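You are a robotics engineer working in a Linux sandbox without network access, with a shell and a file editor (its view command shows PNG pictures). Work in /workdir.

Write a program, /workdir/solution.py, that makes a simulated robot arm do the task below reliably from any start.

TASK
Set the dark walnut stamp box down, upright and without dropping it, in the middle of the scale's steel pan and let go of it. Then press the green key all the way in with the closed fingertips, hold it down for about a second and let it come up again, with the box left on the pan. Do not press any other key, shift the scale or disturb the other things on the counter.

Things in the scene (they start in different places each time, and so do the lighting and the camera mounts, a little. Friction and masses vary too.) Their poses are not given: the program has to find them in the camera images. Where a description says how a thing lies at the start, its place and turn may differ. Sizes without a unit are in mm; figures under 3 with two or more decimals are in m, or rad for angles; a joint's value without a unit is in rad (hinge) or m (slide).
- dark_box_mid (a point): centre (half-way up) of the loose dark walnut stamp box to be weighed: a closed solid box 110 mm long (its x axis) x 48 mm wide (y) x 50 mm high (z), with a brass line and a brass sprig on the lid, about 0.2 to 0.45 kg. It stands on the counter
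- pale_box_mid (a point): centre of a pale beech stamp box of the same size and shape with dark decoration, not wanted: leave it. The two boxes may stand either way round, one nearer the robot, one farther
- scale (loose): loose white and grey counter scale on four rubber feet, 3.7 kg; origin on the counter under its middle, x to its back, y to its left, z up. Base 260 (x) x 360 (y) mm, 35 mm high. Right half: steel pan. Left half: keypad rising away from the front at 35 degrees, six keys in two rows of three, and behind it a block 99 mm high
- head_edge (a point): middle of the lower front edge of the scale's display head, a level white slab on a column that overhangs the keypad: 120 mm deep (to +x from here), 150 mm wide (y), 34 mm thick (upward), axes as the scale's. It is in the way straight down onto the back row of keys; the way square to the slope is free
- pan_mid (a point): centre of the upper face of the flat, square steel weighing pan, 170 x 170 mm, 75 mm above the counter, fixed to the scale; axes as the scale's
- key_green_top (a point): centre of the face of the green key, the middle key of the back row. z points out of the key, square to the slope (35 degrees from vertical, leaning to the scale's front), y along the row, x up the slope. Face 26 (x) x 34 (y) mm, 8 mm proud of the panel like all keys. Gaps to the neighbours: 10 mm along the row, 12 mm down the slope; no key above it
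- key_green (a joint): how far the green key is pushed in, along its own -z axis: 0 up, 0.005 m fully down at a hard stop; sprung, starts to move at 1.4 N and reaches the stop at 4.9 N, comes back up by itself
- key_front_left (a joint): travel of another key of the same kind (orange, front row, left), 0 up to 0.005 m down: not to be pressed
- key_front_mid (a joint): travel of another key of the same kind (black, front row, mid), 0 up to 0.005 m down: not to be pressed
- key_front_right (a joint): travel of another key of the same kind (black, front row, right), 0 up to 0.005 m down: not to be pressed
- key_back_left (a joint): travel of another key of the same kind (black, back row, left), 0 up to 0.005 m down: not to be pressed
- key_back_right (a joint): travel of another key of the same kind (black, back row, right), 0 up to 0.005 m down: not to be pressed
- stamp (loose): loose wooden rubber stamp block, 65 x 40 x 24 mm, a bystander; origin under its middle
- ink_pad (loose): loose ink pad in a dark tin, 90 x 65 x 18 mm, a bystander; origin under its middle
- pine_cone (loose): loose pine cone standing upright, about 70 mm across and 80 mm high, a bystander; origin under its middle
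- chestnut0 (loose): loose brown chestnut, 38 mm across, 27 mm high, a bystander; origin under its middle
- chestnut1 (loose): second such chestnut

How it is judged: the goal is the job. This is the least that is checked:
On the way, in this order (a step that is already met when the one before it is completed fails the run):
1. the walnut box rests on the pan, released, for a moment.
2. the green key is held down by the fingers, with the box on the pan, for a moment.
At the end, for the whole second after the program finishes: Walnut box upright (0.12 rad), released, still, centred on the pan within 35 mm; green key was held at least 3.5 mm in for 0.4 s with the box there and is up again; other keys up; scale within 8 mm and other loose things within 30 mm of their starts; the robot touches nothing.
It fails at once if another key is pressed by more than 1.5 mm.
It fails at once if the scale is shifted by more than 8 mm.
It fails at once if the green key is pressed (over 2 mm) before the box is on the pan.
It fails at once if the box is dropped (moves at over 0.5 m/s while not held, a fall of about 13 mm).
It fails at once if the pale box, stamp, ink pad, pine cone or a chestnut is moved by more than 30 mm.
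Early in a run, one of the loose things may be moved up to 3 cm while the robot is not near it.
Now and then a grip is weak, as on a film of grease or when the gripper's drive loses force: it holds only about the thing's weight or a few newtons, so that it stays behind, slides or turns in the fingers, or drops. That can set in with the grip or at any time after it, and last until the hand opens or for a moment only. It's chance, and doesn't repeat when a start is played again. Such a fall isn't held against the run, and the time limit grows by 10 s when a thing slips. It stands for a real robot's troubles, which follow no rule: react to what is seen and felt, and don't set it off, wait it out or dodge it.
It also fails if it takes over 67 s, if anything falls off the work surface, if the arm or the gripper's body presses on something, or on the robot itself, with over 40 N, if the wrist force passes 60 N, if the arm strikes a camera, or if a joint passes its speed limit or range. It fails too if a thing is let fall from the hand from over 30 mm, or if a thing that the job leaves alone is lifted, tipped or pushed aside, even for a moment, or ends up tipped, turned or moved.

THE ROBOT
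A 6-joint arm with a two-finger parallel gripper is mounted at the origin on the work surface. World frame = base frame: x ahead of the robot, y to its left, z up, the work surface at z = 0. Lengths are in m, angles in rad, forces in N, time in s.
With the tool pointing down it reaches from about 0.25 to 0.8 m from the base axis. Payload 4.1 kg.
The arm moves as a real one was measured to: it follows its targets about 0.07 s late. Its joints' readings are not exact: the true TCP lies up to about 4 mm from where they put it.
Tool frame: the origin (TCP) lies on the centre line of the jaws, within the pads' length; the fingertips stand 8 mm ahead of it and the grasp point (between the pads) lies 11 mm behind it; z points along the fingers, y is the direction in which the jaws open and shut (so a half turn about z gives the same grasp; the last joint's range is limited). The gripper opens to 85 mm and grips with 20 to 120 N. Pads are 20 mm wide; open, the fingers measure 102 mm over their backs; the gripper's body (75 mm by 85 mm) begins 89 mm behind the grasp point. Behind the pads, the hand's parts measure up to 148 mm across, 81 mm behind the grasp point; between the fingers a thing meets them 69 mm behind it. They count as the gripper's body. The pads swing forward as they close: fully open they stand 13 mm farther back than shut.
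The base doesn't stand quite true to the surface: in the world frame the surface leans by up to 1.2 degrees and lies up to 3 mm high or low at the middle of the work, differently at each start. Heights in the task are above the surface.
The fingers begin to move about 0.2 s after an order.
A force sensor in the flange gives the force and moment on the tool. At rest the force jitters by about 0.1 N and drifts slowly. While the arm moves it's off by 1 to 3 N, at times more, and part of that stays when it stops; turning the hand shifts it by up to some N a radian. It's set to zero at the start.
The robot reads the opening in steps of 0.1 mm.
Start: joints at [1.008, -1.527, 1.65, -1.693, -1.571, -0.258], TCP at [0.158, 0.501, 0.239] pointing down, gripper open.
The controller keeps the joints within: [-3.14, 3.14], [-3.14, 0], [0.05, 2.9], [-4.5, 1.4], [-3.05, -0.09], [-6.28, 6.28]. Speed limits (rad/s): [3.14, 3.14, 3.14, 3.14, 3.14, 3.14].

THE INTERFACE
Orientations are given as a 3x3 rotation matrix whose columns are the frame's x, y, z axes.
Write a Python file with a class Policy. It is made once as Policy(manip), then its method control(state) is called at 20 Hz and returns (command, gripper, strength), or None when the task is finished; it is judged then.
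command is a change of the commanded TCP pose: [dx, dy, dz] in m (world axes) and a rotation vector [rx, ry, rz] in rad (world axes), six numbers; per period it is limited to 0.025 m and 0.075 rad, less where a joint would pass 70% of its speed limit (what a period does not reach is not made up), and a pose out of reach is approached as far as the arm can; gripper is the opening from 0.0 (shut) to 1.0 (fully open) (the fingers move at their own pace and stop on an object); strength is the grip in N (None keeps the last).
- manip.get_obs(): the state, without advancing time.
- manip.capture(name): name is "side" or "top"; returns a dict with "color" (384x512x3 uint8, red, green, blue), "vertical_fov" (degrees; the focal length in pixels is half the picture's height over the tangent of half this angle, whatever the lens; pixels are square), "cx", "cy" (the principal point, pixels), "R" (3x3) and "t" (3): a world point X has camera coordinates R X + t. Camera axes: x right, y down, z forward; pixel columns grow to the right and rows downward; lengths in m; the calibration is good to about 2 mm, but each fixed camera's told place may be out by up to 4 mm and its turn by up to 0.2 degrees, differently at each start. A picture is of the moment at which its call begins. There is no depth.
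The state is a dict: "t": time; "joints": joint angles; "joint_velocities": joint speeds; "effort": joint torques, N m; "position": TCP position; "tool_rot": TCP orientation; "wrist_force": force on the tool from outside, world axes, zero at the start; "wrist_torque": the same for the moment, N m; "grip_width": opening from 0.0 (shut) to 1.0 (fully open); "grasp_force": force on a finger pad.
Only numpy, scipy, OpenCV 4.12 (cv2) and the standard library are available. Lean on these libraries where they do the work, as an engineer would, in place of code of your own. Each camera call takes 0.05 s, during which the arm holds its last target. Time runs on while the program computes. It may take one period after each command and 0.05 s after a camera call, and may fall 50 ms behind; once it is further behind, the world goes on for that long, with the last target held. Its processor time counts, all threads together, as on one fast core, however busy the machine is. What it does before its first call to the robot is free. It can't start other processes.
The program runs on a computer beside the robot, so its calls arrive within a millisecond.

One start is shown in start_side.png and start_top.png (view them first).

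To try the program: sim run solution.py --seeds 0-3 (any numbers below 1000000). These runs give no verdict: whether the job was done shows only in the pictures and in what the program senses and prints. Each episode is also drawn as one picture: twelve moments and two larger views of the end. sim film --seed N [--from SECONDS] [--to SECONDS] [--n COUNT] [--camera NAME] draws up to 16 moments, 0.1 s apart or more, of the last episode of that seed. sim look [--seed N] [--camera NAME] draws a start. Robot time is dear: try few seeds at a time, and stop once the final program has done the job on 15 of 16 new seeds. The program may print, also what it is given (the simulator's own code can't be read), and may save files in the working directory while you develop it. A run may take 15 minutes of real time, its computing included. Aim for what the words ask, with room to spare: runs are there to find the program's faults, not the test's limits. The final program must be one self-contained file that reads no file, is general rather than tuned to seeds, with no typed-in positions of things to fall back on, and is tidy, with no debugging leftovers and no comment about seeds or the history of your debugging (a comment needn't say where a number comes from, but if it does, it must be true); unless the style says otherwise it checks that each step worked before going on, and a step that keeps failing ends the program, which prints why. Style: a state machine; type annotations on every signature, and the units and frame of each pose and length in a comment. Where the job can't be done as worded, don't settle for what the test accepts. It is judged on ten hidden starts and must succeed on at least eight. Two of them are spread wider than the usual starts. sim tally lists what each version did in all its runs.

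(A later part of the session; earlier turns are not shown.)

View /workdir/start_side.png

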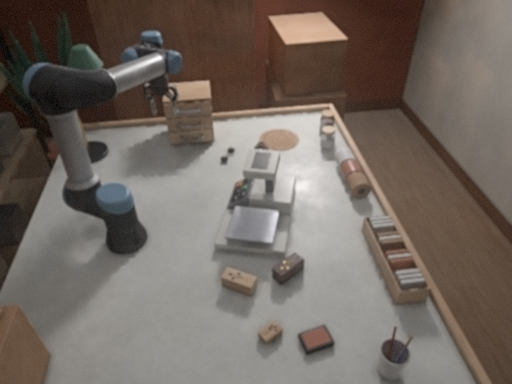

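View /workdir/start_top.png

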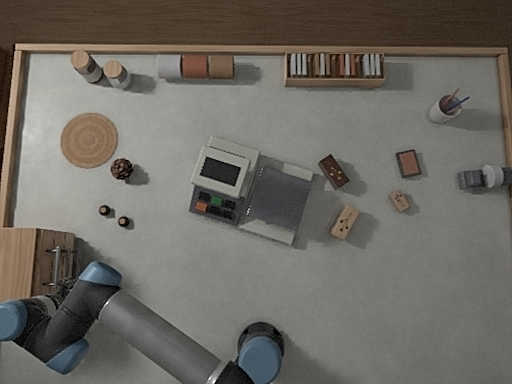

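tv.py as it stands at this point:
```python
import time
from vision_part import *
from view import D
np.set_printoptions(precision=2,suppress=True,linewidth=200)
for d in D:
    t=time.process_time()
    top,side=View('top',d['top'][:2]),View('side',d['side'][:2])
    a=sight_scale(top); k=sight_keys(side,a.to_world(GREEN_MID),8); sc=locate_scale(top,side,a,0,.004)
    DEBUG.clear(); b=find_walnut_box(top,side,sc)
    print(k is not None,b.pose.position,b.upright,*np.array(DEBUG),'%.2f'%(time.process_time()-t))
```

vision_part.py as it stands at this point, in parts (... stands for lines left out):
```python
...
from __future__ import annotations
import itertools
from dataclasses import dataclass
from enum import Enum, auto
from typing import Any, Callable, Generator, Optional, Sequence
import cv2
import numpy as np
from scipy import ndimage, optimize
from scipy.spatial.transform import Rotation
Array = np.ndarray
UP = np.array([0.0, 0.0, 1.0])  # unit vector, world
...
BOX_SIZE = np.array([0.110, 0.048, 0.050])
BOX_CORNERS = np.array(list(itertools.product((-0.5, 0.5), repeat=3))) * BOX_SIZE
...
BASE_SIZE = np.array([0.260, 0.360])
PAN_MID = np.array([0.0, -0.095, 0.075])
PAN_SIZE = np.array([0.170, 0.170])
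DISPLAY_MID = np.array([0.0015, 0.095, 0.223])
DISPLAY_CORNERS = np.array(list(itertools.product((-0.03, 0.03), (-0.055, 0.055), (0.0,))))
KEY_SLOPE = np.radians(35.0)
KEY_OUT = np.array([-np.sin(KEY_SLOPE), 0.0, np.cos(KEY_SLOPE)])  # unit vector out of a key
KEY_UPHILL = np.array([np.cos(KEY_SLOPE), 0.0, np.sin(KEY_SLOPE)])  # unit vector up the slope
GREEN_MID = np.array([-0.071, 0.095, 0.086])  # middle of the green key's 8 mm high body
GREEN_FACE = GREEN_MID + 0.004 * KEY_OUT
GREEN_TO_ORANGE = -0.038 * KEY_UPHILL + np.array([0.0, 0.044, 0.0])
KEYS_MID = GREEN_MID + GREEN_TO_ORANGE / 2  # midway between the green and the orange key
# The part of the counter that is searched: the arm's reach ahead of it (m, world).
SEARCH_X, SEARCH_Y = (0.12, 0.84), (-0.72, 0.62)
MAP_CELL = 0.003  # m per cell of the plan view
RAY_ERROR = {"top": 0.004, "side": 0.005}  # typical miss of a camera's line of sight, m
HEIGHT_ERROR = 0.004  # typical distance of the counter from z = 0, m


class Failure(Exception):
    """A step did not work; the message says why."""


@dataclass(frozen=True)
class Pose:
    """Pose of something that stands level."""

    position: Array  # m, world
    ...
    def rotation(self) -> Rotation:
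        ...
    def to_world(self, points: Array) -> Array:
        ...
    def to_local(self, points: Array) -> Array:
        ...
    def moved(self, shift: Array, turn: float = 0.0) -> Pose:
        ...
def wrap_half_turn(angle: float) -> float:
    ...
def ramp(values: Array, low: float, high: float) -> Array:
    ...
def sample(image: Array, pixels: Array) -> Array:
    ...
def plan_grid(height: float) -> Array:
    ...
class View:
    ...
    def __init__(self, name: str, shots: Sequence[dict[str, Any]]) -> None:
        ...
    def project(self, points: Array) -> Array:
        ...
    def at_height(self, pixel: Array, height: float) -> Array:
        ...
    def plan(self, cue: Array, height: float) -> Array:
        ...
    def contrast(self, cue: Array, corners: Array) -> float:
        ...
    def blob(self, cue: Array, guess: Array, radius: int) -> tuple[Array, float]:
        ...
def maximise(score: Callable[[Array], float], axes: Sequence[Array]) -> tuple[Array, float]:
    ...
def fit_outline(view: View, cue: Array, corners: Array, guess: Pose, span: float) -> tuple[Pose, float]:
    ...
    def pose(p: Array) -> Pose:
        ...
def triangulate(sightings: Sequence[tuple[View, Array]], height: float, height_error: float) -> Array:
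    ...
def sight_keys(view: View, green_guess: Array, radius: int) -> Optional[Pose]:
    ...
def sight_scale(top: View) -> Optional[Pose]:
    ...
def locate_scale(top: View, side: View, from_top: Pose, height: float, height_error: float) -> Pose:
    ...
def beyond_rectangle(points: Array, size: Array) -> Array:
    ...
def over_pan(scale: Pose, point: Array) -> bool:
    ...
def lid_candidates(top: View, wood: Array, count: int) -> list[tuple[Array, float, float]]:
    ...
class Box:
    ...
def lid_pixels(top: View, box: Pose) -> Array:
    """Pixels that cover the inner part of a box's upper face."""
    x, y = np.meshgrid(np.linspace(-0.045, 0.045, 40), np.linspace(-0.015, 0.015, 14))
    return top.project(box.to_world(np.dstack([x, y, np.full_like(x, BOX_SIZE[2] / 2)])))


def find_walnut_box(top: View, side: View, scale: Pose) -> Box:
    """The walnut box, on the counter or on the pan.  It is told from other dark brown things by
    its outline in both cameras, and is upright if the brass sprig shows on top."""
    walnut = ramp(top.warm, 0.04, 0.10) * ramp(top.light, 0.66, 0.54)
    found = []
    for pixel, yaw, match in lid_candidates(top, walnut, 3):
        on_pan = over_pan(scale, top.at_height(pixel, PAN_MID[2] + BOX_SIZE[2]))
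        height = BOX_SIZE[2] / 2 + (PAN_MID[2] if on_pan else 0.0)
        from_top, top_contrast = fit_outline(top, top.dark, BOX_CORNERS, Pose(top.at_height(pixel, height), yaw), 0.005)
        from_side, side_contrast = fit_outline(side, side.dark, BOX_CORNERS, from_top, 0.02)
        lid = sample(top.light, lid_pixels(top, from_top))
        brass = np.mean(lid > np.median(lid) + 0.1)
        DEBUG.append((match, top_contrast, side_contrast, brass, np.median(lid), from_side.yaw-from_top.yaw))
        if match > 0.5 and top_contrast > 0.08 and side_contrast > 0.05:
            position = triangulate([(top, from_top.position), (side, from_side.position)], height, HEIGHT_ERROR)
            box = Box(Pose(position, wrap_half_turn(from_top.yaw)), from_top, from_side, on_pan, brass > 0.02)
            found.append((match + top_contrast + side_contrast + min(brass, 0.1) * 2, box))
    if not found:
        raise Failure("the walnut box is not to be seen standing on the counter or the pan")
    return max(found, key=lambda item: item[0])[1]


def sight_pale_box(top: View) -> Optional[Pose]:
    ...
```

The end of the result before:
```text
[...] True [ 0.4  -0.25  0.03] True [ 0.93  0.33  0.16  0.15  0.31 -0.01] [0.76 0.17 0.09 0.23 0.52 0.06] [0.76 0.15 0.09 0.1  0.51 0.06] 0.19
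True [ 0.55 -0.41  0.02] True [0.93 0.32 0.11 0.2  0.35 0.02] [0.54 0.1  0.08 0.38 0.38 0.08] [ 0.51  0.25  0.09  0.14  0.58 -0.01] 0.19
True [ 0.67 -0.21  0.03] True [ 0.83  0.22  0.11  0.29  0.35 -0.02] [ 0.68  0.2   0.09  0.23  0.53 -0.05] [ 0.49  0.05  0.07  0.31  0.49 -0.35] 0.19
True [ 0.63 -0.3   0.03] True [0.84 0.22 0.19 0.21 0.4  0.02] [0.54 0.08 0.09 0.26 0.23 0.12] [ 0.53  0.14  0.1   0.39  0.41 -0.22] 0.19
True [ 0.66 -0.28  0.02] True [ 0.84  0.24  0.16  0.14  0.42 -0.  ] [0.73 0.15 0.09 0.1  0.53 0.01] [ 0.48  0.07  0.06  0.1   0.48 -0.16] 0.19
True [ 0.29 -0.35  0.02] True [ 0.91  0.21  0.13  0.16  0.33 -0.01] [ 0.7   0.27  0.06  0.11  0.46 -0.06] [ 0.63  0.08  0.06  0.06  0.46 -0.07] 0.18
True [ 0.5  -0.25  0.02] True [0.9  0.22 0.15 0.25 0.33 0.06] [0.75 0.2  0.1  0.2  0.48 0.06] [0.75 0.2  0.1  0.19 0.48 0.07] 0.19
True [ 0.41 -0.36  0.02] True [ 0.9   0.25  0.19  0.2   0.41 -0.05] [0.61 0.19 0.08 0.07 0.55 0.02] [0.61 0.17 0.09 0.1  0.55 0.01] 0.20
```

```bash
cd /workdir; python3 - <<'E'
s=open('vision_part.py').read()
s=s.replace("ramp(top.light, 0.66, 0.54)\n","ramp(top.light, 0.66, 0.54) * ramp(top.orange, 0.24, 0.18)\n")
s=s.replace("np.linspace(-0.015, 0.015, 14)","np.linspace(-0.010, 0.010, 10)").replace("brass > 0.02","brass > 0.07").replace(" + min(brass, 0.1) * 2","")
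open('vision_part.py','w').write(s)
E
OMP_NUM_THREADS=1 python3 tv.py
grep -v DEBUG vision_part.py > solution.py
cat >> solution.py <<'E'


def clutter(top: View, box: Pose, pale: Optional[Pose]) -> Array:
    """Points (m, world) of what stands on the counter beside the box; all as seen from the top."""
    mask = ((top.warm > 0.12) | (top.light < 0.25)).astype(np.uint8)
    boxes = [box] if pale is None else [box, pale]
    for pose in boxes:
        outline = cv2.convexHull(top.project(pose.to_world(BOX_CORNERS)).round().astype(np.int32))
        cv2.fillConvexPoly(mask, outline, 0)
        cv2.polylines(mask, [outline], True, 0, 4)
    low = 0.02  # height of the flat things, m
    points = plan_grid(low)[top.plan(mask, low) > 0]
    return points if pale is None else np.vstack([points, footprint(pale, BOX_SIZE)])


def footprint(pose: Pose, size: Array) -> Array:
    """Points (m, world) along the edge of a rectangle (size in m) centred on a pose."""
    steps = np.linspace(-0.5, 0.5, 80)
    edge = [p for t in steps for s in (-0.5, 0.5) for p in ((t, s, 0.0), (s, t, 0.0))]
    return pose.to_world(np.array(edge) * (size[0], size[1], 0.0))


@dataclass(frozen=True)
class Grasp:
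    """Where the hand takes the box."""

    offset: Array  # TCP, m, box frame
    opening: float  # of the jaws on the way down, m


def plan_grasp(top: View, box: Box, scale: Pose) -> Grasp:
    """A grasp across the box, as near its middle and as deep as its neighbours allow."""
    if box.on_pan:
        return Grasp(np.array([0.0, 0.0, DEEP_GRASP]), BOX_SIZE[1] + 2 * MAX_SLACK)
    things = box.from_top.to_local(clutter(top, box.from_top, sight_pale_box(top)))
    base = box.from_top.to_local(footprint(scale, BASE_SIZE))
    if np.cos(box.from_top.yaw - box.pose.yaw) < 0.0:
        things, base = -things, -base

    def gaps(points: Array, along: float) -> Array:
        """Free room (m) on the box's +y and -y sides for fingers at x = along (m)."""
        across = points[np.abs(points[:, 0] - along) < PAD_WIDTH / 2 + 0.008, 1]
        return np.array([np.min(side * across, where=side * across > 0, initial=1.0)
                         for side in (1, -1)]) - BOX_SIZE[1] / 2

    obstacles = np.vstack([things, base])
    along = max((0.0, -0.01, 0.01, -0.02, 0.02), key=lambda x: min(gaps(obstacles, x).min(), 0.028) - 0.3 * abs(x))
    slack = np.clip((gaps(obstacles, along) - FINGER_THICKNESS) / 2, 0.004, MAX_SLACK)
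    crowded = gaps(things, along).min() < 0.04 or gaps(base, along).min() < 0.055
    return Grasp(np.array([along, (slack[0] - slack[1]) / 2, SHALLOW_GRASP if crowded else DEEP_GRASP]),
                 BOX_SIZE[1] + slack.sum())


def pointing_down(yaw: float, pitch: float = 0.0) -> Rotation:
    """Tool orientation (world) with its x axis at `yaw` and the fingers swung from straight
    down towards that x axis by `pitch`."""
    return Rotation.from_euler("ZY", [yaw, -pitch]) * Rotation.from_euler("x", np.pi)


class State(Enum):
    SURVEY = auto()
    APPROACH = auto()
    GRASP = auto()
    LIFT = auto()
    CARRY = auto()
    SET_DOWN = auto()
    RELEASE = auto()
    AIM = auto()
    PRESS = auto()
    WITHDRAW = auto()
    DONE = auto()


Motion = Generator[None, None, None]  # yields once per control period
Step = Generator[None, None, State]  # the same, and names the next state


class Policy:
    """The state machine: each state is a generator that yields once per control period."""

    def __init__(self, manip: Any) -> None:
        self.manip = manip
        self.obs: dict[str, Any] = manip.get_obs()
        self.target = np.array(self.obs["position"])  # commanded TCP position, m, world
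        self.target_turn = Rotation.from_matrix(self.obs["tool_rot"])  # commanded orientation, world
        self.opening = MAX_OPENING  # commanded, m
        self.strength = CARRY_GRIP
        self.periods = self.run()

    def control(self, state: dict[str, Any]) -> Optional[tuple[Array, float, float]]:
        self.obs = state
        position, turn = self.target, self.target_turn
        try:
            next(self.periods)
        except StopIteration:
            return None
        command = np.concatenate([self.target - position, (self.target_turn * turn.inv()).as_rotvec()])
        return command, self.opening / MAX_OPENING, self.strength

    def run(self) -> Motion:
        state = State.SURVEY
        try:
            while state is not State.DONE:
                self.log(state.name)
                state = yield from getattr(self, state.name.lower())()
        except Failure as failure:
            self.log(f"giving up in {state.name}: {failure}")

    def log(self, message: str) -> None:
        print(f"{self.obs['t']:5.1f} s  {message}")

    @property
    def position(self) -> Array:
        return np.asarray(self.obs["position"])

    @property
    def force(self) -> Array:
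        return np.asarray(self.obs["wrist_force"])

    @property
    def width(self) -> float:
        return self.obs["grip_width"] * MAX_OPENING

    def look(self, name: str, count: int = 2) -> View:
        return View(name, [self.manip.capture(name) for _ in range(count)])

    def wait(self, seconds: float) -> Motion:
        for _ in range(round(seconds / PERIOD)):
            yield

    def move(self, position: Array, turn: Optional[Rotation] = None, speed: float = 0.4) -> Motion:
        start, start_turn = self.target, self.target_turn
        swing = np.zeros(3) if turn is None else (turn * start_turn.inv()).as_rotvec()
        distance = np.linalg.norm(position - start)
        duration = max(np.pi / 2 * max(distance / speed, np.linalg.norm(swing) / 1.1), 2.0 * np.sqrt(distance), PERIOD)
        count = int(np.ceil(duration / PERIOD))
        for share in (1 - np.cos(np.pi * np.arange(1, count + 1) / count)) / 2:
            self.target = start + share * (position - start)
            self.target_turn = Rotation.from_rotvec(share * swing) * start_turn
            yield

    def mean_force(self) -> Generator[None, None, Array]:
        readings = []
        for _ in range(4):
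            yield
            readings.append(self.force)
        return np.mean(readings, axis=0)

    def creep(self, direction: Array, distance: float, speed: float, limit: float) -> Generator[None, None, bool]:
        yield from self.wait(0.15)
        rest = yield from self.mean_force()
        count = int(np.ceil(distance / speed / PERIOD))
        for _ in range(count):
            self.target = self.target + direction * distance / count
            yield
            if (rest - self.force) @ direction > limit:
                return True
        return False

    def set_jaws(self, opening: float) -> Motion:
        self.opening = opening
        yield from self.wait(0.35)
        for _ in range(30):
            before = self.width
            yield from self.wait(0.1)
            if abs(self.width - before) < 0.0003:
                return

    def survey(self) -> Step:
        yield from self.move(np.array([*self.target[:2], LOOKOUT[2]]))
        yield from self.move(LOOKOUT, pointing_down(0.0))
        yield from self.wait(0.15)
        top, side = self.look("top"), self.look("side")
        self.scale_from_top = sight_scale(top)
        self.scale = locate_scale(top, side, self.scale_from_top, 0.0, HEIGHT_ERROR)
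        self.box = find_walnut_box(top, side, self.scale)
        print(self.scale, self.box)
        if self.box.on_pan:
            print('pan err', self.scale.to_local(self.box.pose.position) - PAN_MID, 'vs hand', self.scale.to_local(self.box.pose.position) - self.scale.to_local(self.placed))
            return State.AIM
        self.plan = plan_grasp(top, self.box, self.scale)
        print(self.plan)
        return State.APPROACH

    def approach(self) -> Step:
        self.opening = self.plan.opening
        grasp = self.box.pose.to_world(self.plan.offset)
        yield from self.move(np.array([*grasp[:2], LOOKOUT[2]]), pointing_down(self.box.pose.yaw))
        yield from self.move(np.array([*grasp[:2], self.box.pose.position[2] + 0.11]))
        self.look("side"), self.look("top")
        return State.GRASP

    def grasp(self) -> Step:
        grasp = self.box.pose.to_world(self.plan.offset)
        above = self.box.pose.position[2] + 0.042
        yield from self.move(np.array([*grasp[:2], above]))
        hit = yield from self.creep(-UP, above - grasp[2], 0.025, 5.0)
        print('hit', hit)
        yield from self.set_jaws(0.0)
        print('width', self.width)
        self.look("side")
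        return State.LIFT

    def lift(self) -> Step:
        yield from self.move(self.target + UP * 0.12)
        yield from self.wait(0.15)
        self.look("side"), self.look("top")
        return State.CARRY

    def carry(self) -> Step:
        spot = self.scale.to_world(PAN_MID + np.array([self.plan.offset[0], 0.0, 0.0]))
        yield from self.move(np.array([*spot[:2], self.target[2]]), pointing_down(self.scale.yaw), 0.3)
        yield from self.wait(0.15)
        self.look("side"), self.look("top")
        return State.SET_DOWN

    def set_down(self) -> Step:
        z = self.scale.position[2] + PAN_MID[2] + 0.025 + self.plan.offset[2]
        yield from self.move(np.array([*self.target[:2], z + 0.016]))
        hit = yield from self.creep(-UP, 0.035, 0.01, 6.0)
        print('hit', hit, self.position[2] - z)
        yield from self.wait(0.4)
        self.placed = self.position
        return State.RELEASE

    def release(self) -> Step:
        yield from self.set_jaws(0.075)
        yield from self.move(self.target + UP * 0.05, speed=0.15)
        return State.SURVEY

    def aim(self) -> Step:
        self.opening = 0.0
        yield from self.move(self.scale.to_world(np.array([-0.17, 0.095, 0.24])), pointing_down(self.scale.yaw))
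        yield from self.move(self.scale.to_world(GREEN_FACE + KEY_OUT * 0.05), pointing_down(self.scale.yaw, KEY_SLOPE))
        yield from self.move(self.scale.to_world(GREEN_FACE + KEY_OUT * 0.022))
        self.look("side"), self.look("top")
        return State.PRESS

    def press(self) -> Step:
        out = self.scale.rotation.apply(KEY_OUT)
        hit = yield from self.creep(-out, 0.035, 0.008, 8.0)
        print('hit', hit, (self.position - self.scale.to_world(GREEN_FACE)) @ out)
        self.look("side"), self.look("top")
        yield from self.wait(0.8)
        yield from self.move(self.target + out * 0.012, speed=0.02)
        yield from self.move(self.target + out * 0.04)
        return State.WITHDRAW

    def withdraw(self) -> Step:
        yield from self.move(self.scale.to_world(np.array([-0.17, 0.095, 0.24])), pointing_down(self.scale.yaw))
        return State.DONE
E
python3 - <<'E'
s=open('/workdir/solution.py').read()
s=s.replace('''

class Failure''','''
PERIOD = 0.05
MAX_OPENING = 0.085
PAD_WIDTH = 0.020
FINGER_THICKNESS = 0.0085
MAX_SLACK = 0.016
DEEP_GRASP = -0.004
SHALLOW_GRASP = 0.007
CARRY_GRIP = 70.0
LOOKOUT = np.array([0.27, -0.02, 0.26])


class Failure''',1)
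open('/workdir/solution.py','w').write(s)
E
cat > tail.py <<'E'


import pickle as _pk
_Base = Policy
class _M:
    def __init__(s, m): s.m = m; s.shots = []; s.t = 0
    def get_obs(s): return s.m.get_obs()
    def capture(s, n):
        k = s.m.capture(n); s.shots.append((s.t, n, k)); return k
class Policy(_Base):
    def __init__(s, m):
        s.rec = []; s.msgs = []; super().__init__(_M(m))
    def log(s, m):
        s.msgs.append((s.obs['t'], m)); super().log(m)
    def control(s, st):
        s.manip.t = st['t']
        r = super().control(st)
        s.rec.append(dict(st, target=s.target, turn=s.target_turn.as_matrix(), opening=s.opening))
        if r is None:
            n = '/workdir/data/r%05d.pkl' % (int(s.manip.shots[0][2]['color'].sum()) % 100000)
            _pk.dump(dict(rec=s.rec, shots=s.manip.shots, msgs=s.msgs), open(n, 'wb')); print(n)
        return r
np.set_printoptions(precision=4, suppress=True, linewidth=200)
E
cat solution.py tail.py > dev.py; sim run dev.py --seeds 0-1
```

```text
True [ 0.56 -0.26  0.03] True [ 0.91  0.31  0.2   0.3   0.35 -0.01] [ 0.56  0.13  0.04  0.27  0.49 -0.3 ] [0.56 0.05 0.05 0.17 0.49 0.06] 0.25
True [ 0.64 -0.27  0.02] True [ 0.86  0.24  0.19  0.21  0.39 -0.07] [0.54 0.07 0.14 0.39 0.38 0.4 ] [ 0.39  0.09  0.07  0.47  0.73 -0.06] 0.22
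True [ 0.45 -0.33  0.02] True [0.93 0.31 0.19 0.29 0.27 0.01] [0.54 0.1  0.19 0.36 0.33 0.44] [ 0.37  0.08  0.    0.    0.9  -0.06] 0.22
True [ 0.53 -0.27  0.02] True [0.88 0.21 0.18 0.22 0.41 0.01] [0.56 0.11 0.13 0.35 0.37 0.26] [0.53 0.1  0.05 0.04 0.52 0.1 ] 0.20
True [ 0.57 -0.2   0.03] True [0.9  0.21 0.14 0.25 0.35 0.02] [ 0.54  0.1   0.06  0.18  0.44 -0.08] [0.53 0.09 0.18 0.35 0.36 0.53] 0.21
True [ 0.53 -0.26  0.03] True [0.84 0.23 0.13 0.25 0.4  0.  ] [0.53 0.11 0.12 0.15 0.56 0.43] [0.51 0.08 0.05 0.2  0.43 0.07] 0.22
True [ 0.52 -0.37  0.02] True [0.87 0.31 0.19 0.29 0.33 0.01] [0.62 0.12 0.05 0.23 0.38 0.34] [ 0.55  0.1   0.13  0.32  0.35 -0.06] 0.22
True [ 0.41 -0.35  0.03] True [ 0.82  0.21  0.2   0.15  0.48 -0.05] [0.43 0.1  0.07 0.46 0.72 0.53] [ 0.35  0.09  0.04  0.07  0.51 -0.11] 0.22
True [ 0.4  -0.25  0.03] True [ 0.93  0.33  0.16  0.16  0.31 -0.01] [ 0.65  0.09  0.06  0.01  0.45 -0.21] [0.5  0.15 0.02 0.41 0.5  0.32] 0.21
True [ 0.55 -0.41  0.02] True [0.93 0.32 0.11 0.22 0.35 0.02] [0.54 0.1  0.08 0.39 0.36 0.08] [0.42 0.07 0.07 0.   0.52 0.06] 0.22
True [ 0.67 -0.21  0.03] True [ 0.83  0.22  0.11  0.32  0.37 -0.02] [ 0.49  0.05  0.07  0.29  0.52 -0.35] [ 0.49  0.1   0.07  0.37  0.54 -0.36] 0.22
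True [ 0.63 -0.3   0.03] True [0.84 0.22 0.19 0.24 0.41 0.02] [ 0.53  0.14  0.1   0.4   0.43 -0.22] [0.46 0.08 0.09 0.2  0.24 0.12] 0.22
True [ 0.66 -0.28  0.02] True [ 0.84  0.24  0.16  0.14  0.43 -0.  ] [0.52 0.15 0.09 0.1  0.53 0.01] [ 0.48  0.07  0.06  0.14  0.48 -0.16] 0.20
True [ 0.29 -0.35  0.02] True [ 0.91  0.21  0.13  0.16  0.34 -0.01] [ 0.63  0.08  0.06  0.04  0.45 -0.07] [0.51 0.15 0.11 0.35 0.44 0.27] 0.21
True [ 0.5  -0.25  0.02] True [0.9  0.22 0.15 0.26 0.35 0.06] [0.53 0.1  0.17 0.33 0.44 0.38] [0.43 0.1  0.01 0.45 0.74 0.2 ] 0.22
True [ 0.41 -0.36  0.02] True [ 0.9   0.25  0.19  0.21  0.42 -0.05] [ 0.44  0.07  0.15  0.28  0.5  -0.02] [ 0.38  0.04  0.01  0.    0.93 -0.18] 0.21
seed 0: stopped at 7.67 s: the force at the wrist passed 60 N (7.67 s, 0.28 s of it while the program computed)
  peaks (forces smoothed over 0.04 s; joint_speed as a share of its limit): {'wrist_N': 60.28, 'joint_speed': 0.48}
  printed:
      0.0 s  SURVEY
    Pose(position=array([0.643 , 0.0323, 0.0006]), yaw=np.float64(-0.38309847432861605)) Box(pose=Pose(position=array([ 0.5614, -0.2561,  0.0252]), yaw=np.float64(0.1098888591677265)), from_top=Pose(position=array([ 0.5634, -0.2563,  0.025 ]), yaw=np.float64(0.10988885916772662)), from_side=Pose(position=array([ 0.5584, -0.2561,  0.025 ]), yaw=np.float64(0.09627427900038282)), on_pan=False, upright=np.True_)
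    Grasp(offset=array([ 0.   ,  0.   , -0.004]), opening=np.float64(0.08))
      2.5 s  APPROACH
      5.3 s  GRASP
    hit True
seed 1: ran (29.33 s, 0.43 s of it while the program computed)
  peaks (forces smoothed over 0.04 s; joint_speed as a share of its limit): {'wrist_N': 19.71, 'joint_speed': 0.66}
  printed:
      0.0 s  SURVEY
    Pose(position=array([ 0.6823,  0.0755, -0.0034]), yaw=np.float64(-0.15801614560142954)) Box(pose=Pose(position=array([ 0.6358, -0.2742,  0.0212]), yaw=np.float64(-0.1448919568200906)), from_top=Pose(position=array([ 0.6329, -0.2693,  0.025 ]), yaw=np.float64(-0.14489195682009065)), from_side=Pose(position=array([ 0.6367, -0.2862,  0.025 ]), yaw=np.float64(-0.2134551171005949)), on_pan=False, upright=np.True_)
    Grasp(offset=array([ 0.   ,  0.   , -0.004]), opening=np.float64(0.08))
      2.5 s  APPROACH
      5.5 s  GRASP
    hit False
    width 0.046652459016393436
      9.0 s  LIFT
     10.0 s  CARRY
     11.7 s  SET_DOWN
    hit True 2.887705604709412e-05
     14.6 s  RELEASE
     15.7 s  SURVEY
    Pose(position=array([ 0.6823,  0.0755, -0.0035]), yaw=np.float64(-0.15816896519956503)) Box(pose=Pose(position=array([ 0.6918, -0.0193,  0.0958]), yaw=np.float64(-0.2505219790726192)), from_top=Pose(position=array([ 0.6884, -0.0154,  0.1   ]), yaw=np.float64(-0.25052197907261925)), from_side=Pose(position=array([ 0.692 , -0.0357,  0.1   ]), yaw=np.float64(-0.28776576123585423)), on_pan=True, upright=np.True_)
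    pan err [0.0244 0.0029 0.0243] vs hand [0.0242 0.0029 0.0033]
     18.2 s  AIM
     21.1 s  PRESS
    hit True -0.001691094880158054
     27.1 s  WITHDRAW
    /workdir/data/r01319.pkl
seed 0 drawn, picture: /workdir/pics/film_18_0.png
seed 1 drawn, picture: /workdir/pics/film_18_1.png
2 run
```

View /workdir/pics/film_18_0.png

View /workdir/pics/film_18_1.png

```bash
cd /workdir; cat > lg.py <<'E'
import pickle,sys,numpy as np
np.set_printoptions(precision=1,suppress=True,linewidth=200,floatmode='fixed')
R=pickle.load(open('data/r%s.pkl'%sys.argv[1],'rb')); a,b,n=float(sys.argv[2]),float(sys.argv[3]),int(sys.argv[4])
for r in [r for r in R['rec'] if a<=r['t']<=b][::n]:
    print('%.2f'%r['t'],r['position']*1e3,(r['target']-r['position'])*1e3,r['wrist_force'],(r['wrist_torque']*100).round().astype(int),'%.1f %.0f'%(r['grip_width']*85,r['grasp_force']))
E
python3 lg.py 01319 0 13.5 5; python3 lg.py 01319 13.5 15.2 1;  python3 lg.py 01319 21 27.2 2; python3 -c "import matplotlib"
```

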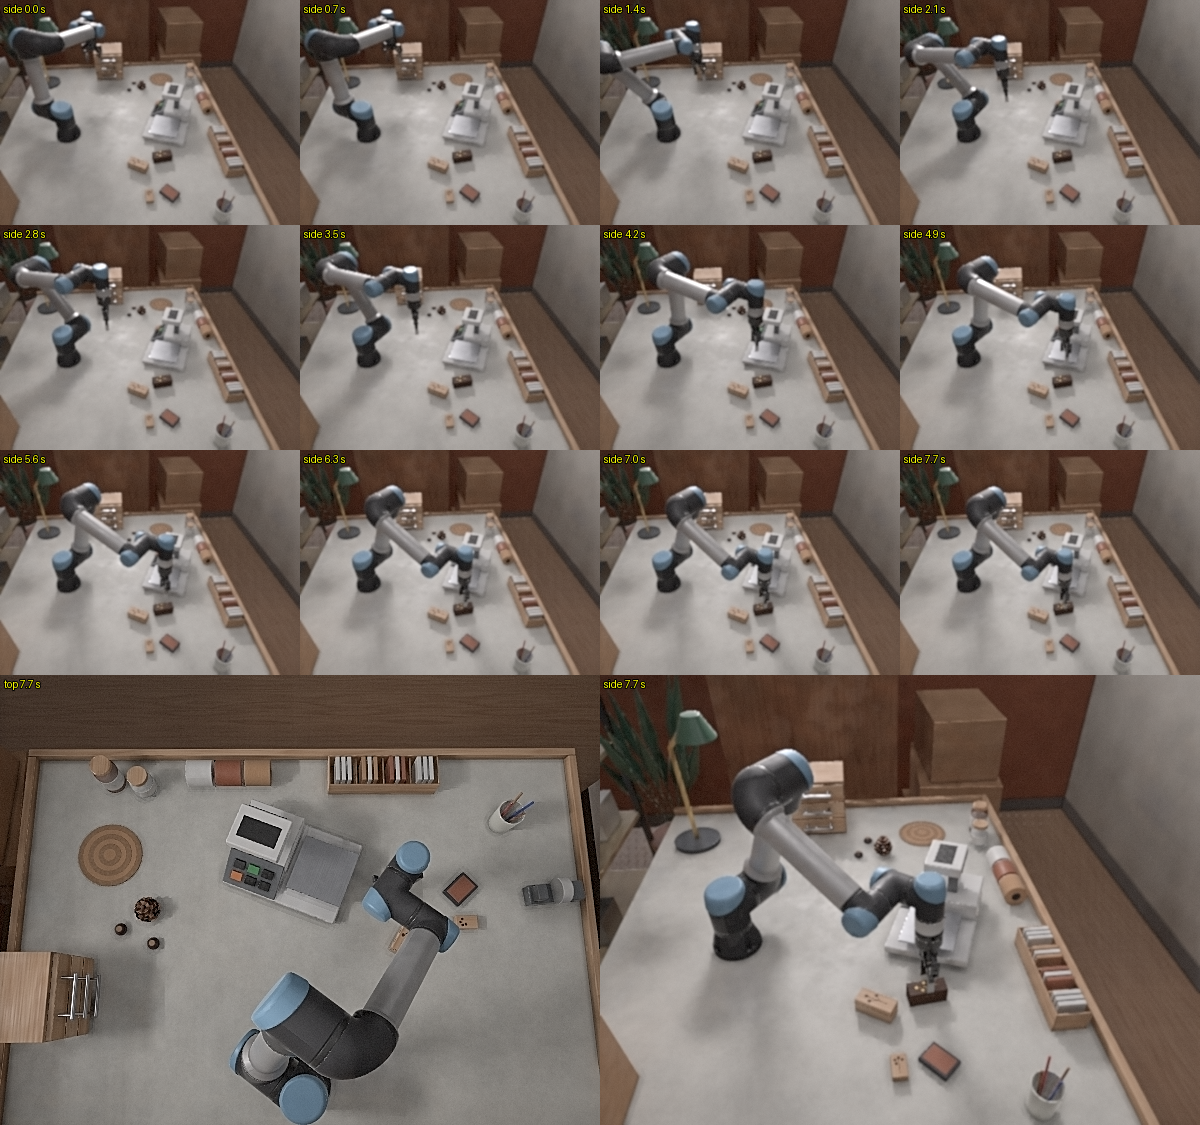

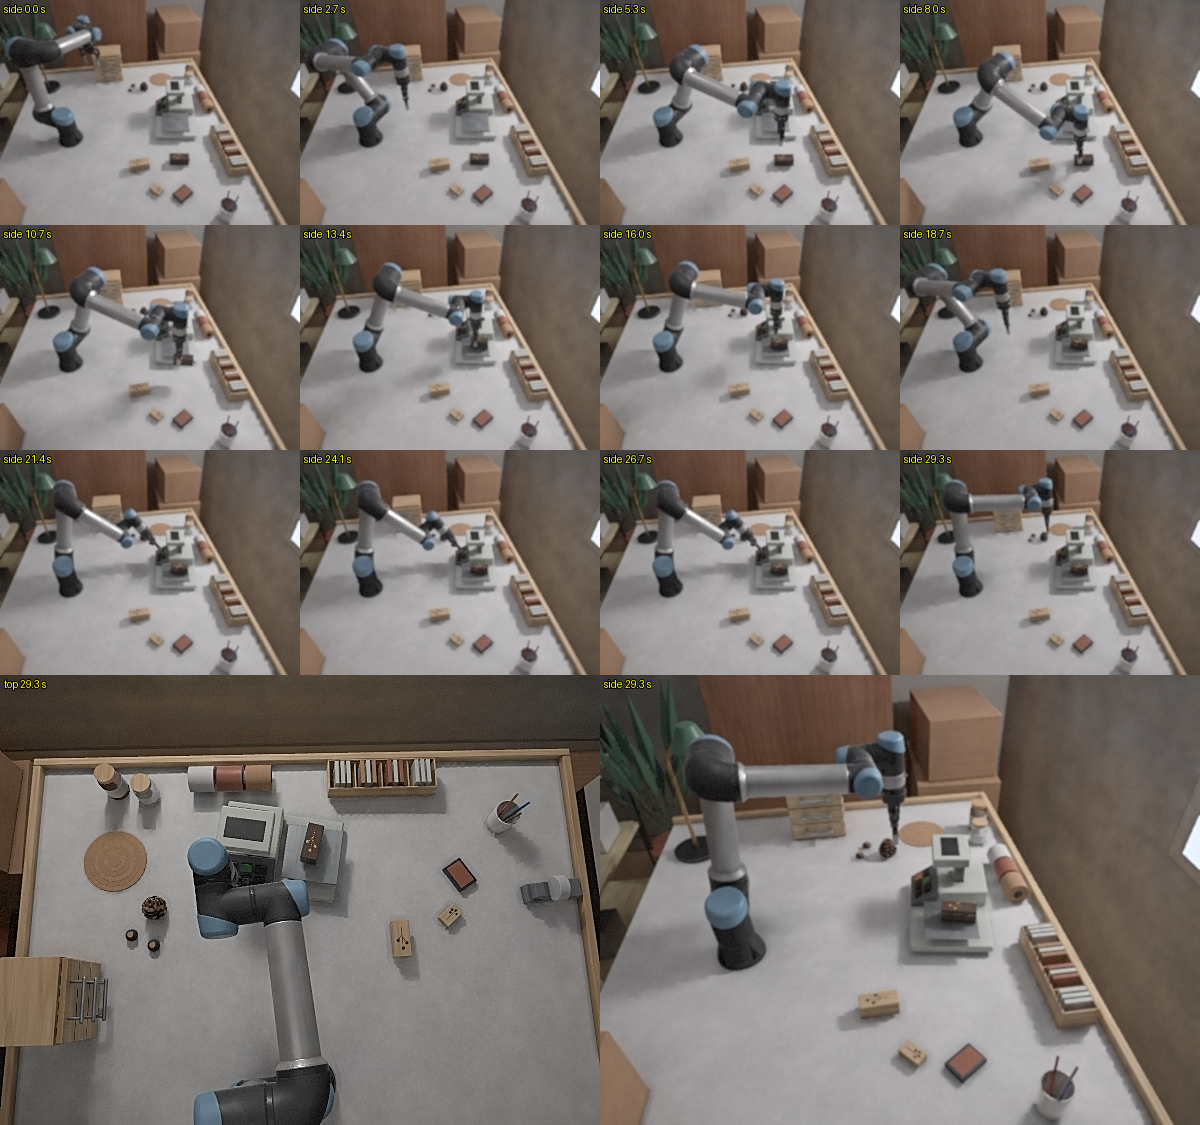

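```text
0.00 [157.5 500.8 239.1] [0.0 0.0 1.4] [0.0 0.0 0.0] [1 1 0] 85.0 0
0.25 [157.6 500.8 253.3] [-0.0 -0.0  6.7] [ 0.3  0.6 -0.7] [0 2 0] 85.0 0
0.50 [158.8 494.9 260.0] [  2.6 -12.1   0.0] [-0.1  1.9  0.5] [11  2  1] 85.0 0
0.75 [166.9 457.8 259.9] [  5.7 -26.5   0.1] [-0.2  2.0 -1.9] [9 3 2] 85.0 0
1.00 [181.5 390.6 260.1] [  7.9 -37.2  -0.1] [-1.2 -0.1  1.3] [6 1 1] 85.0 0
1.25 [200.6 302.6 260.2] [  8.9 -42.8  -0.2] [-1.7  0.0  0.5] [1 1 1] 85.0 0
1.50 [221.5 206.1 260.2] [  8.8 -42.5  -0.2] [-2.8 -0.2 -0.6] [-2  2  2] 85.0 0
1.75 [241.3 114.4 260.1] [  7.5 -36.4  -0.1] [-4.2  0.0 -0.8] [-5  3 -1] 85.0 0
2.00 [257.3  40.0 260.0] [  5.2 -25.1  -0.0] [-4.1  0.0 -0.2] [-7  1  0] 85.0 0
2.25 [267.2  -6.7 260.0] [  2.2 -10.4   0.0] [-3.4  0.9 -0.3] [-8  1  0] 85.0 0
2.50 [270.0 -20.0 260.0] [0.0 0.0 0.0] [-5.1  1.0 -0.2] [0 3 0] 85.0 0
3.23 [276.0 -24.2 260.1] [12.1 -8.4 -0.1] [-5.1  1.4 -0.4] [ 8 13 -1] 85.0 0
3.48 [312.9 -49.8 260.3] [ 26.0 -18.1  -0.3] [-5.0  1.6  0.1] [ 6 11 -1] 80.0 0
3.73 [377.5 -94.7 260.3] [ 34.7 -24.1  -0.3] [-4.6  1.8 -1.2] [4 8 0] 80.0 0
3.98 [ 457.1 -150.0  260.3] [ 36.5 -25.3  -0.3] [-6.8  1.1 -1.8] [ 1  3 -4] 80.0 0
4.22 [ 535.9 -204.8  260.1] [ 31.0 -21.5  -0.1] [-4.5  0.1 -0.7] [-2 -1  0] 80.0 0
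4.47 [ 598.3 -248.2  259.9] [ 19.4 -13.4   0.1] [-5.0  0.2  0.2] [-5 -5 -3] 80.0 0
4.72 [ 631.7 -271.5  259.7] [ 4.0 -2.7  0.3] [-4.7  0.5 -0.0] [-7 -7 -1] 80.0 0
4.97 [ 636.0 -274.4  249.3] [ -0.3   0.2 -21.5] [-5.4  0.2  2.2] [ 0  3 -2] 80.0 0
5.22 [ 635.9 -274.3  192.3] [ -0.1   0.1 -28.8] [-4.9  1.7  0.5] [ 0  2 -2] 80.0 0
5.47 [ 635.6 -274.0  138.4] [ 0.2 -0.2 -7.2] [-5.3  0.7 -1.3] [-1  4 -3] 80.0 0
5.92 [ 636.1 -274.3  121.1] [ -0.3   0.2 -19.1] [-6.1  1.6  0.9] [-1  2 -3] 80.0 0
6.17 [ 635.7 -274.1   77.0] [  0.1  -0.1 -12.4] [-5.7  0.6 -0.3] [-2  2 -3] 80.0 0
6.42 [ 635.7 -274.1   63.0] [ 0.1 -0.0  0.2] [-5.5  1.1  0.5] [ 1  3 -3] 80.0 0
6.67 [ 635.8 -274.2   63.1] [-0.0  0.0 -2.4] [-5.5  0.7  0.6] [ 2  3 -1] 80.0 0
6.92 [ 635.8 -274.2   57.3] [-0.0 -0.0 -2.8] [-5.0  1.1  0.2] [ 1  2 -2] 80.0 0
7.17 [ 635.8 -274.2   51.1] [ 0.0  0.0 -2.8] [-5.6  0.7  0.2] [ 2  4 -1] 80.0 0
7.42 [ 635.8 -274.2   44.8] [-0.0 -0.0 -2.8] [-5.9  0.3  0.6] [-1  1 -3] 80.0 0
7.67 [ 635.8 -274.2   38.6] [-0.0 -0.0 -2.8] [-4.8  0.2  0.5] [ 1  3 -2] 80.0 0
7.92 [ 635.8 -274.2   32.4] [-0.0  0.0 -2.8] [-5.5  0.1  0.6] [-1  2 -4] 80.0 0
8.18 [ 635.8 -274.2   26.2] [ 0.0  0.0 -2.8] [-4.9  0.9  1.1] [-2  1  0] 80.0 0
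8.43 [ 635.8 -274.2   20.0] [-0.0 -0.0 -2.8] [-5.6  0.5  0.3] [ 1  2 -2] 80.0 0
8.68 [ 635.8 -274.2   17.2] [0.0 0.0 0.0] [-5.6  0.7  0.7] [-1  1 -3] 80.0 0
8.93 [ 636.2 -274.6   18.2] [-0.4  0.4 -1.0] [-6.1  0.7  5.6] [-3 11 -1] 46.7 69
9.28 [ 635.2 -273.8   21.8] [ 0.6 -0.4 18.0] [-5.9  1.5 -6.9] [ 7 23 -1] 46.7 69
9.53 [ 635.5 -274.0   73.3] [ 0.3 -0.2 30.0] [-6.1  1.1 -4.7] [ 3 16 -2] 46.7 69
9.78 [ 635.9 -274.2  129.1] [-0.1  0.0  8.1] [-6.4  0.2 -1.7] [ 4 15 -2] 46.7 69
10.22 [ 635.6 -273.9  136.7] [0.6 3.1 0.5] [-5.5 -0.0 -4.4] [-4 17 -4] 46.7 69
10.47 [ 637.9 -254.8  136.7] [ 2.8 20.8  0.5] [-4.7 -0.8 -3.8] [-16  16  -4] 46.7 69
10.72 [ 644.7 -200.0  136.7] [ 4.1 31.6  0.5] [-5.3 -0.7 -4.1] [-8 15 -4] 46.7 69
10.97 [ 653.7 -127.5  136.8] [ 4.1 31.9  0.4] [-4.6  0.3 -2.3] [ 6 13 -3] 46.7 69
11.22 [661.9 -61.1 136.8] [ 2.9 21.8  0.4] [-5.6  1.2 -3.6] [16 13 -4] 46.7 69
11.47 [666.5 -22.7 136.8] [0.8 4.4 0.4] [-4.6  0.7 -4.1] [24 13 -2] 46.7 69
11.93 [667.1 -18.3 136.6] [ 0.2 -0.0 -4.8] [-5.2  0.1 -3.1] [ 1 15 -2] 46.7 69
12.18 [667.0 -18.2 115.1] [ 0.3 -0.1 -6.6] [-5.6  1.1 -4.5] [ 3 16 -4] 46.7 69
12.43 [667.1 -18.2 108.0] [ 0.3 -0.1  0.5] [-5.6  0.5 -2.5] [ 2 14 -3] 46.7 69
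12.68 [667.1 -18.2 107.7] [ 0.3 -0.1 -0.7] [-5.4  1.0 -1.9] [ 1 14 -3] 46.7 69
12.93 [667.1 -18.2 105.2] [ 0.3 -0.1 -0.6] [-5.2  0.6 -2.9] [ 3 15 -3] 46.7 69
13.18 [667.1 -18.2 102.7] [ 0.3 -0.1 -0.7] [-5.5  0.6 -3.0] [ 2 13 -4] 46.7 69
13.43 [667.1 -18.2 100.2] [ 0.3 -0.1 -0.7] [-4.9  0.6 -3.0] [ 3 13 -4] 46.7 69
13.53 [667.1 -18.2  99.2] [ 0.3 -0.1 -0.7] [-4.9  1.0 -3.0] [ 3 12 -1] 46.7 69
13.57 [667.1 -18.2  98.7] [ 0.3 -0.1 -0.7] [-5.2  0.7 -2.9] [ 2 15 -2] 46.7 69
13.62 [667.1 -18.2  98.3] [ 0.3 -0.1 -0.7] [-4.8  0.8 -3.1] [ 2 14 -3] 46.7 69
13.68 [667.1 -18.3  97.7] [ 0.3 -0.0 -0.7] [-5.0  0.6 -3.0] [ 2 14 -1] 46.7 69
13.72 [667.1 -18.2  97.2] [ 0.3 -0.1 -0.7] [-5.2  1.1 -3.5] [ 3 13  0] 46.7 69
13.78 [667.1 -18.2  96.7] [ 0.3 -0.1 -0.7] [-4.8  1.1 -3.7] [ 4 15 -1] 46.7 69
13.82 [667.1 -18.2  96.2] [ 0.3 -0.1 -0.7] [-4.7  1.2 -4.0] [ 4 14 -2] 46.7 69
13.88 [667.1 -18.2  95.7] [ 0.3 -0.1 -0.7] [-4.9  1.0 -3.5] [ 3 14 -1] 46.7 69
13.93 [667.1 -18.3  95.2] [ 0.3 -0.0 -0.7] [-5.4  1.3 -4.0] [ 3 15 -2] 46.7 69
13.97 [667.0 -18.3  94.7] [ 0.3 -0.0 -0.7] [-5.0  1.0 -3.4] [ 2 15 -2] 46.7 69
14.03 [667.1 -18.2  94.2] [ 0.3 -0.1 -0.6] [-5.1  0.7 -3.7] [ 3 14 -3] 46.7 69
14.07 [667.1 -18.3  93.7] [ 0.3 -0.0 -0.7] [-5.2  1.3 -3.2] [ 3 14 -2] 46.7 69
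14.12 [667.1 -18.3  93.2] [ 0.3 -0.1 -0.7] [-5.2  1.2 -3.2] [ 2 15 -2] 46.7 69
14.18 [667.1 -18.3  92.8] [ 0.2 -0.0 -0.7] [-5.5  1.2 -0.9] [-2 12 -3] 46.7 69
14.22 [667.3 -18.3  92.6] [ 0.1  0.0 -0.5] [-6.6  1.7  4.6] [-2 46 -4] 46.7 70
14.28 [667.5 -18.3  92.5] [-0.1  0.0 -0.5] [-7.2  1.8  6.4] [-1 58 -5] 46.7 70
14.32 [667.5 -18.3  92.5] [-0.2  0.0 -0.5] [-7.2  1.7  5.9] [-3 57 -4] 46.7 70
14.38 [667.5 -18.3  92.5] [-0.1  0.0 -0.5] [-7.2  1.7  5.6] [-4 53 -6] 46.7 70
14.43 [667.5 -18.3  92.5] [-0.1  0.0 -0.4] [-6.9  1.5  5.2] [-2 53 -6] 46.7 70
14.47 [667.5 -18.3  92.5] [-0.1  0.0 -0.5] [-7.1  1.6  5.2] [-2 53 -5] 46.7 70
14.53 [667.5 -18.4  92.5] [-0.2  0.1 -0.5] [-7.3  1.6  5.2] [-3 52 -5] 46.7 70
14.57 [667.5 -18.3  92.5] [-0.1  0.0 -0.5] [-7.1  1.6  5.4] [-3 50 -4] 46.7 70
14.62 [667.5 -18.4  92.5] [-0.1  0.1 -0.5] [-7.1  1.5  5.2] [-4 53 -3] 46.7 70
14.68 [667.5 -18.4  92.5] [-0.1  0.0 -0.5] [-7.0  1.5  5.0] [-2 52 -6] 46.7 70
14.72 [667.5 -18.4  92.5] [-0.1  0.1 -0.5] [-7.2  1.6  5.3] [-2 52 -6] 46.7 70
14.78 [667.5 -18.3  92.5] [-0.1  0.0 -0.5] [-7.0  1.6  5.1] [-3 52 -5] 46.7 70
14.82 [667.5 -18.3  92.5] [-0.1  0.0 -0.5] [-7.1  1.3  5.5] [-3 52 -5] 46.7 70
14.88 [667.3 -18.3  92.1] [ 0.1 -0.0 -0.0] [-5.4  0.9 -0.1] [-1  4 -1] 52.6 0
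14.93 [667.3 -18.3  92.1] [ 0.0 -0.0 -0.0] [-5.7  1.0  0.5] [ 1  3 -1] 60.0 0
14.97 [667.3 -18.3  92.1] [ 0.0 -0.0 -0.0] [-5.5  1.1  0.5] [ 2  3 -1] 67.4 0
15.03 [667.4 -18.3  92.1] [-0.0  0.0 -0.0] [-5.5  0.9  0.3] [ 1  3 -1] 74.2 0
15.07 [667.4 -18.3  92.1] [-0.0  0.0 -0.0] [-5.5  1.3  0.2] [ 1  2 -1] 74.9 0
15.12 [667.4 -18.3  92.1] [-0.0  0.0 -0.0] [-5.7  1.0  0.4] [ 0  3 -3] 75.0 0
15.18 [667.4 -18.3  92.1] [-0.0  0.0  1.0] [-5.6  1.1  0.3] [ 1  2 -2] 75.0 0
21.03 [605.4 184.0 114.2] [ 6.2 -1.1 -9.3] [-7.1  0.9 -2.1] [17 95 -3] 0.0 0
21.13 [610.7 183.0 105.9] [ 1.6 -0.2 -2.1] [-6.4  1.1 -3.2] [15 96 -4] 0.0 0
21.43 [612.4 182.8 103.8] [0.0 0.0 0.0] [-6.6  1.1 -1.6] [15 95 -3] 0.0 0
21.53 [612.4 182.8 103.8] [0.0 0.0 0.0] [-6.6  1.0 -1.6] [15 95 -3] 0.0 0
21.63 [612.4 182.8 103.9] [-0.0  0.0 -0.0] [-6.2  0.9 -1.4] [16 96 -4] 0.0 0
21.73 [612.4 182.8 103.8] [ 0.4 -0.1 -0.6] [-6.3  0.8 -1.3] [15 95 -4] 0.0 0
21.83 [612.8 182.8 103.3] [ 0.5 -0.1 -0.8] [-6.2  1.3 -1.0] [15 95 -1] 0.0 0
21.93 [613.2 182.7 102.6] [ 0.5 -0.1 -0.7] [-6.9  1.1 -1.7] [14 95 -4] 0.0 0
22.03 [613.7 182.6 102.0] [ 0.5 -0.1 -0.7] [-6.8  1.1 -2.2] [16 95 -2] 0.0 0
22.13 [614.1 182.5 101.3] [ 0.5 -0.1 -0.8] [-6.6  1.1 -1.9] [16 95 -5] 0.0 0
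22.23 [614.6 182.5 100.7] [ 0.5 -0.1 -0.7] [-6.4  0.8 -1.7] [16 97 -4] 0.0 0
22.33 [615.0 182.4 100.0] [ 0.5 -0.1 -0.8] [-6.7  1.0 -1.3] [15 94 -4] 0.0 0
22.43 [615.5 182.3  99.4] [ 0.5 -0.1 -0.7] [-6.9  0.8 -1.5] [16 95 -4] 0.0 0
22.53 [615.9 182.3  98.7] [ 0.5 -0.1 -0.7] [-7.0  1.1 -1.2] [15 94 -4] 0.0 0
22.63 [616.4 182.2  98.1] [ 0.5 -0.1 -0.8] [-7.2  1.0 -1.2] [15 94 -2] 0.0 0
22.73 [616.8 182.1  97.4] [ 0.5 -0.1 -0.8] [-6.9  0.9 -1.5] [15 95 -2] 0.0 0
22.83 [617.3 182.0  96.8] [ 0.5 -0.1 -0.7] [-6.5  1.0 -1.3] [15 94 -3] 0.0 0
22.93 [617.7 182.0  96.1] [ 0.5 -0.1 -0.7] [-6.2  1.5 -1.0] [16 94 -4] 0.0 0
23.03 [618.2 181.9  95.5] [ 0.5 -0.1 -0.7] [-7.0  1.6 -1.2] [14 94 -3] 0.0 0
23.13 [618.6 181.8  94.8] [ 0.5 -0.1 -0.7] [-7.0  1.4 -1.1] [15 93 -4] 0.0 0
23.23 [619.1 181.8  94.1] [ 0.5 -0.1 -0.7] [-6.4  1.3 -1.1] [16 96 -3] 0.0 0
23.33 [619.5 181.7  93.5] [ 0.5 -0.1 -0.7] [-7.0  1.2 -0.9] [14 94 -4] 0.0 0
23.43 [620.0 181.6  92.9] [ 0.5 -0.1 -0.7] [-6.6  1.3 -1.3] [15 95 -2] 0.0 0
23.53 [620.4 181.5  92.2] [ 0.5 -0.1 -0.7] [-6.6  1.3 -1.5] [15 95 -3] 0.0 0
23.63 [620.9 181.5  91.5] [ 0.5 -0.1 -0.7] [-6.9  1.1 -1.6] [16 95 -3] 0.0 0
23.73 [621.3 181.4  90.9] [ 0.5 -0.1 -0.7] [-6.7  1.2 -1.8] [15 95 -4] 0.0 0
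23.83 [621.8 181.3  90.2] [ 0.5 -0.1 -0.7] [-6.2  0.5 -1.3] [16 95 -4] 0.0 0
23.93 [622.3 181.2  89.6] [ 0.5 -0.0 -0.8] [-6.4  0.9 -1.9] [15 96 -2] 0.0 0
24.03 [622.7 181.2  88.9] [ 0.5 -0.1 -0.7] [-6.3  1.1 -1.8] [17 95 -4] 0.0 0
24.13 [623.1 181.1  88.3] [ 0.5 -0.1 -0.8] [-8.5  0.8 -0.6] [ 12 114  -7] 0.0 1
24.23 [623.5 181.0  87.6] [ 0.5 -0.1 -0.7] [-9.0  1.0 -0.1] [  9 121 -11] 0.0 1
24.33 [624.0 181.0  87.0] [ 0.5 -0.1 -0.8] [-9.5  0.8  0.3] [  8 130 -12] 0.0 1
24.43 [624.4 180.9  86.3] [ 0.5 -0.1 -0.8] [-10.3   1.0   0.3] [  5 139 -15] 0.0 2
24.53 [624.9 180.8  85.7] [ 0.6 -0.1 -0.8] [-10.5   1.2   0.6] [  4 147 -15] 0.0 2
24.63 [625.3 180.8  85.1] [ 0.6 -0.1 -0.8] [-10.6   1.0   0.9] [  4 155 -17] 0.0 2
24.73 [625.7 180.7  84.4] [ 0.4 -0.1 -0.4] [-15.9   1.3   5.3] [ -4 219 -30] 0.0 5
25.03 [625.9 180.7  84.3] [ 0.2 -0.1 -0.4] [-22.5   0.2   9.6] [-38 312 -64] 0.0 9
25.13 [625.9 180.7  84.3] [ 0.2 -0.1 -0.3] [-23.0   0.4   9.6] [-40 313 -65] 0.0 9
25.23 [625.9 180.7  84.3] [ 0.2 -0.1 -0.4] [-22.7   0.2   9.4] [-37 312 -64] 0.0 9
25.33 [625.9 180.7  84.3] [ 0.2 -0.1 -0.4] [-22.4   0.2   9.7] [-40 312 -64] 0.0 9
25.43 [625.9 180.7  84.4] [ 0.2 -0.1 -0.4] [-22.4   0.2   9.8] [-40 312 -64] 0.0 9
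25.53 [625.9 180.7  84.3] [ 0.2 -0.1 -0.4] [-22.3   0.3   9.5] [-38 312 -65] 0.0 9
25.63 [625.9 180.7  84.3] [ 0.2 -0.1 -0.4] [-22.7   0.2   9.8] [-39 311 -65] 0.0 9
25.73 [625.9 180.7  84.4] [ 0.2 -0.1 -0.3] [-22.5   0.2   9.6] [-38 312 -63] 0.0 9
25.83 [625.8 180.7  84.4] [-0.1 -0.1  0.2] [-20.5   0.2   8.2] [-32 286 -56] 0.0 8
25.93 [625.6 180.8  84.6] [-0.6  0.0  0.9] [-11.2   1.2   1.2] [  0 167 -22] 0.0 2
26.03 [625.0 180.9  85.5] [-0.9  0.1  1.4] [-10.1   0.5   0.7] [ 10 153 -15] 0.0 2
26.13 [624.1 181.0  86.8] [-1.1  0.1  1.7] [-9.9  0.6 -1.0] [ 13 139 -13] 0.0 1
26.23 [623.1 181.1  88.3] [-1.2  0.2  1.8] [-7.5  0.9 -1.8] [ 16 123  -5] 0.0 1
26.33 [622.0 181.3  89.9] [-1.2  0.2  1.6] [-5.6  1.0 -2.4] [17 96 -2] 0.0 0
26.43 [621.0 181.5  91.4] [-1.0  0.1  1.4] [-6.3  0.1 -2.7] [16 96 -3] 0.0 0
26.53 [620.1 181.6  92.6] [-0.6  0.1  0.9] [-6.6  0.1 -2.8] [17 96 -6] 0.0 0
26.63 [619.6 181.7  93.5] [-0.3  0.1  0.3] [-6.5  0.7 -2.3] [17 97 -3] 0.0 0
26.73 [619.2 181.7  93.9] [-2.6  0.4  3.7] [-6.2  0.3 -2.4] [15 97 -4] 0.0 0
26.83 [616.8 182.0  97.0] [-6.9  1.2 10.4] [-6.2  1.1 -2.8] [15 98 -4] 0.0 0
26.93 [610.7 183.0 105.8] [-8.3  1.4 12.6] [-6.4  1.1 -2.3] [16 96 -5] 0.0 0
27.03 [603.3 184.2 116.9] [-6.0  1.0  8.7] [-6.7  2.0 -0.8] [15 96 -3] 0.0 0
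27.13 [598.2 185.2 124.9] [-2.0  0.2  2.5] [-6.7  0.2 -1.5] [17 95 -4] 0.0 0
Traceback (most recent call last):
  File "<string>", line 1, in <module>
    import matplotlib
ModuleNotFoundError: No module named 'matplotlib'
```

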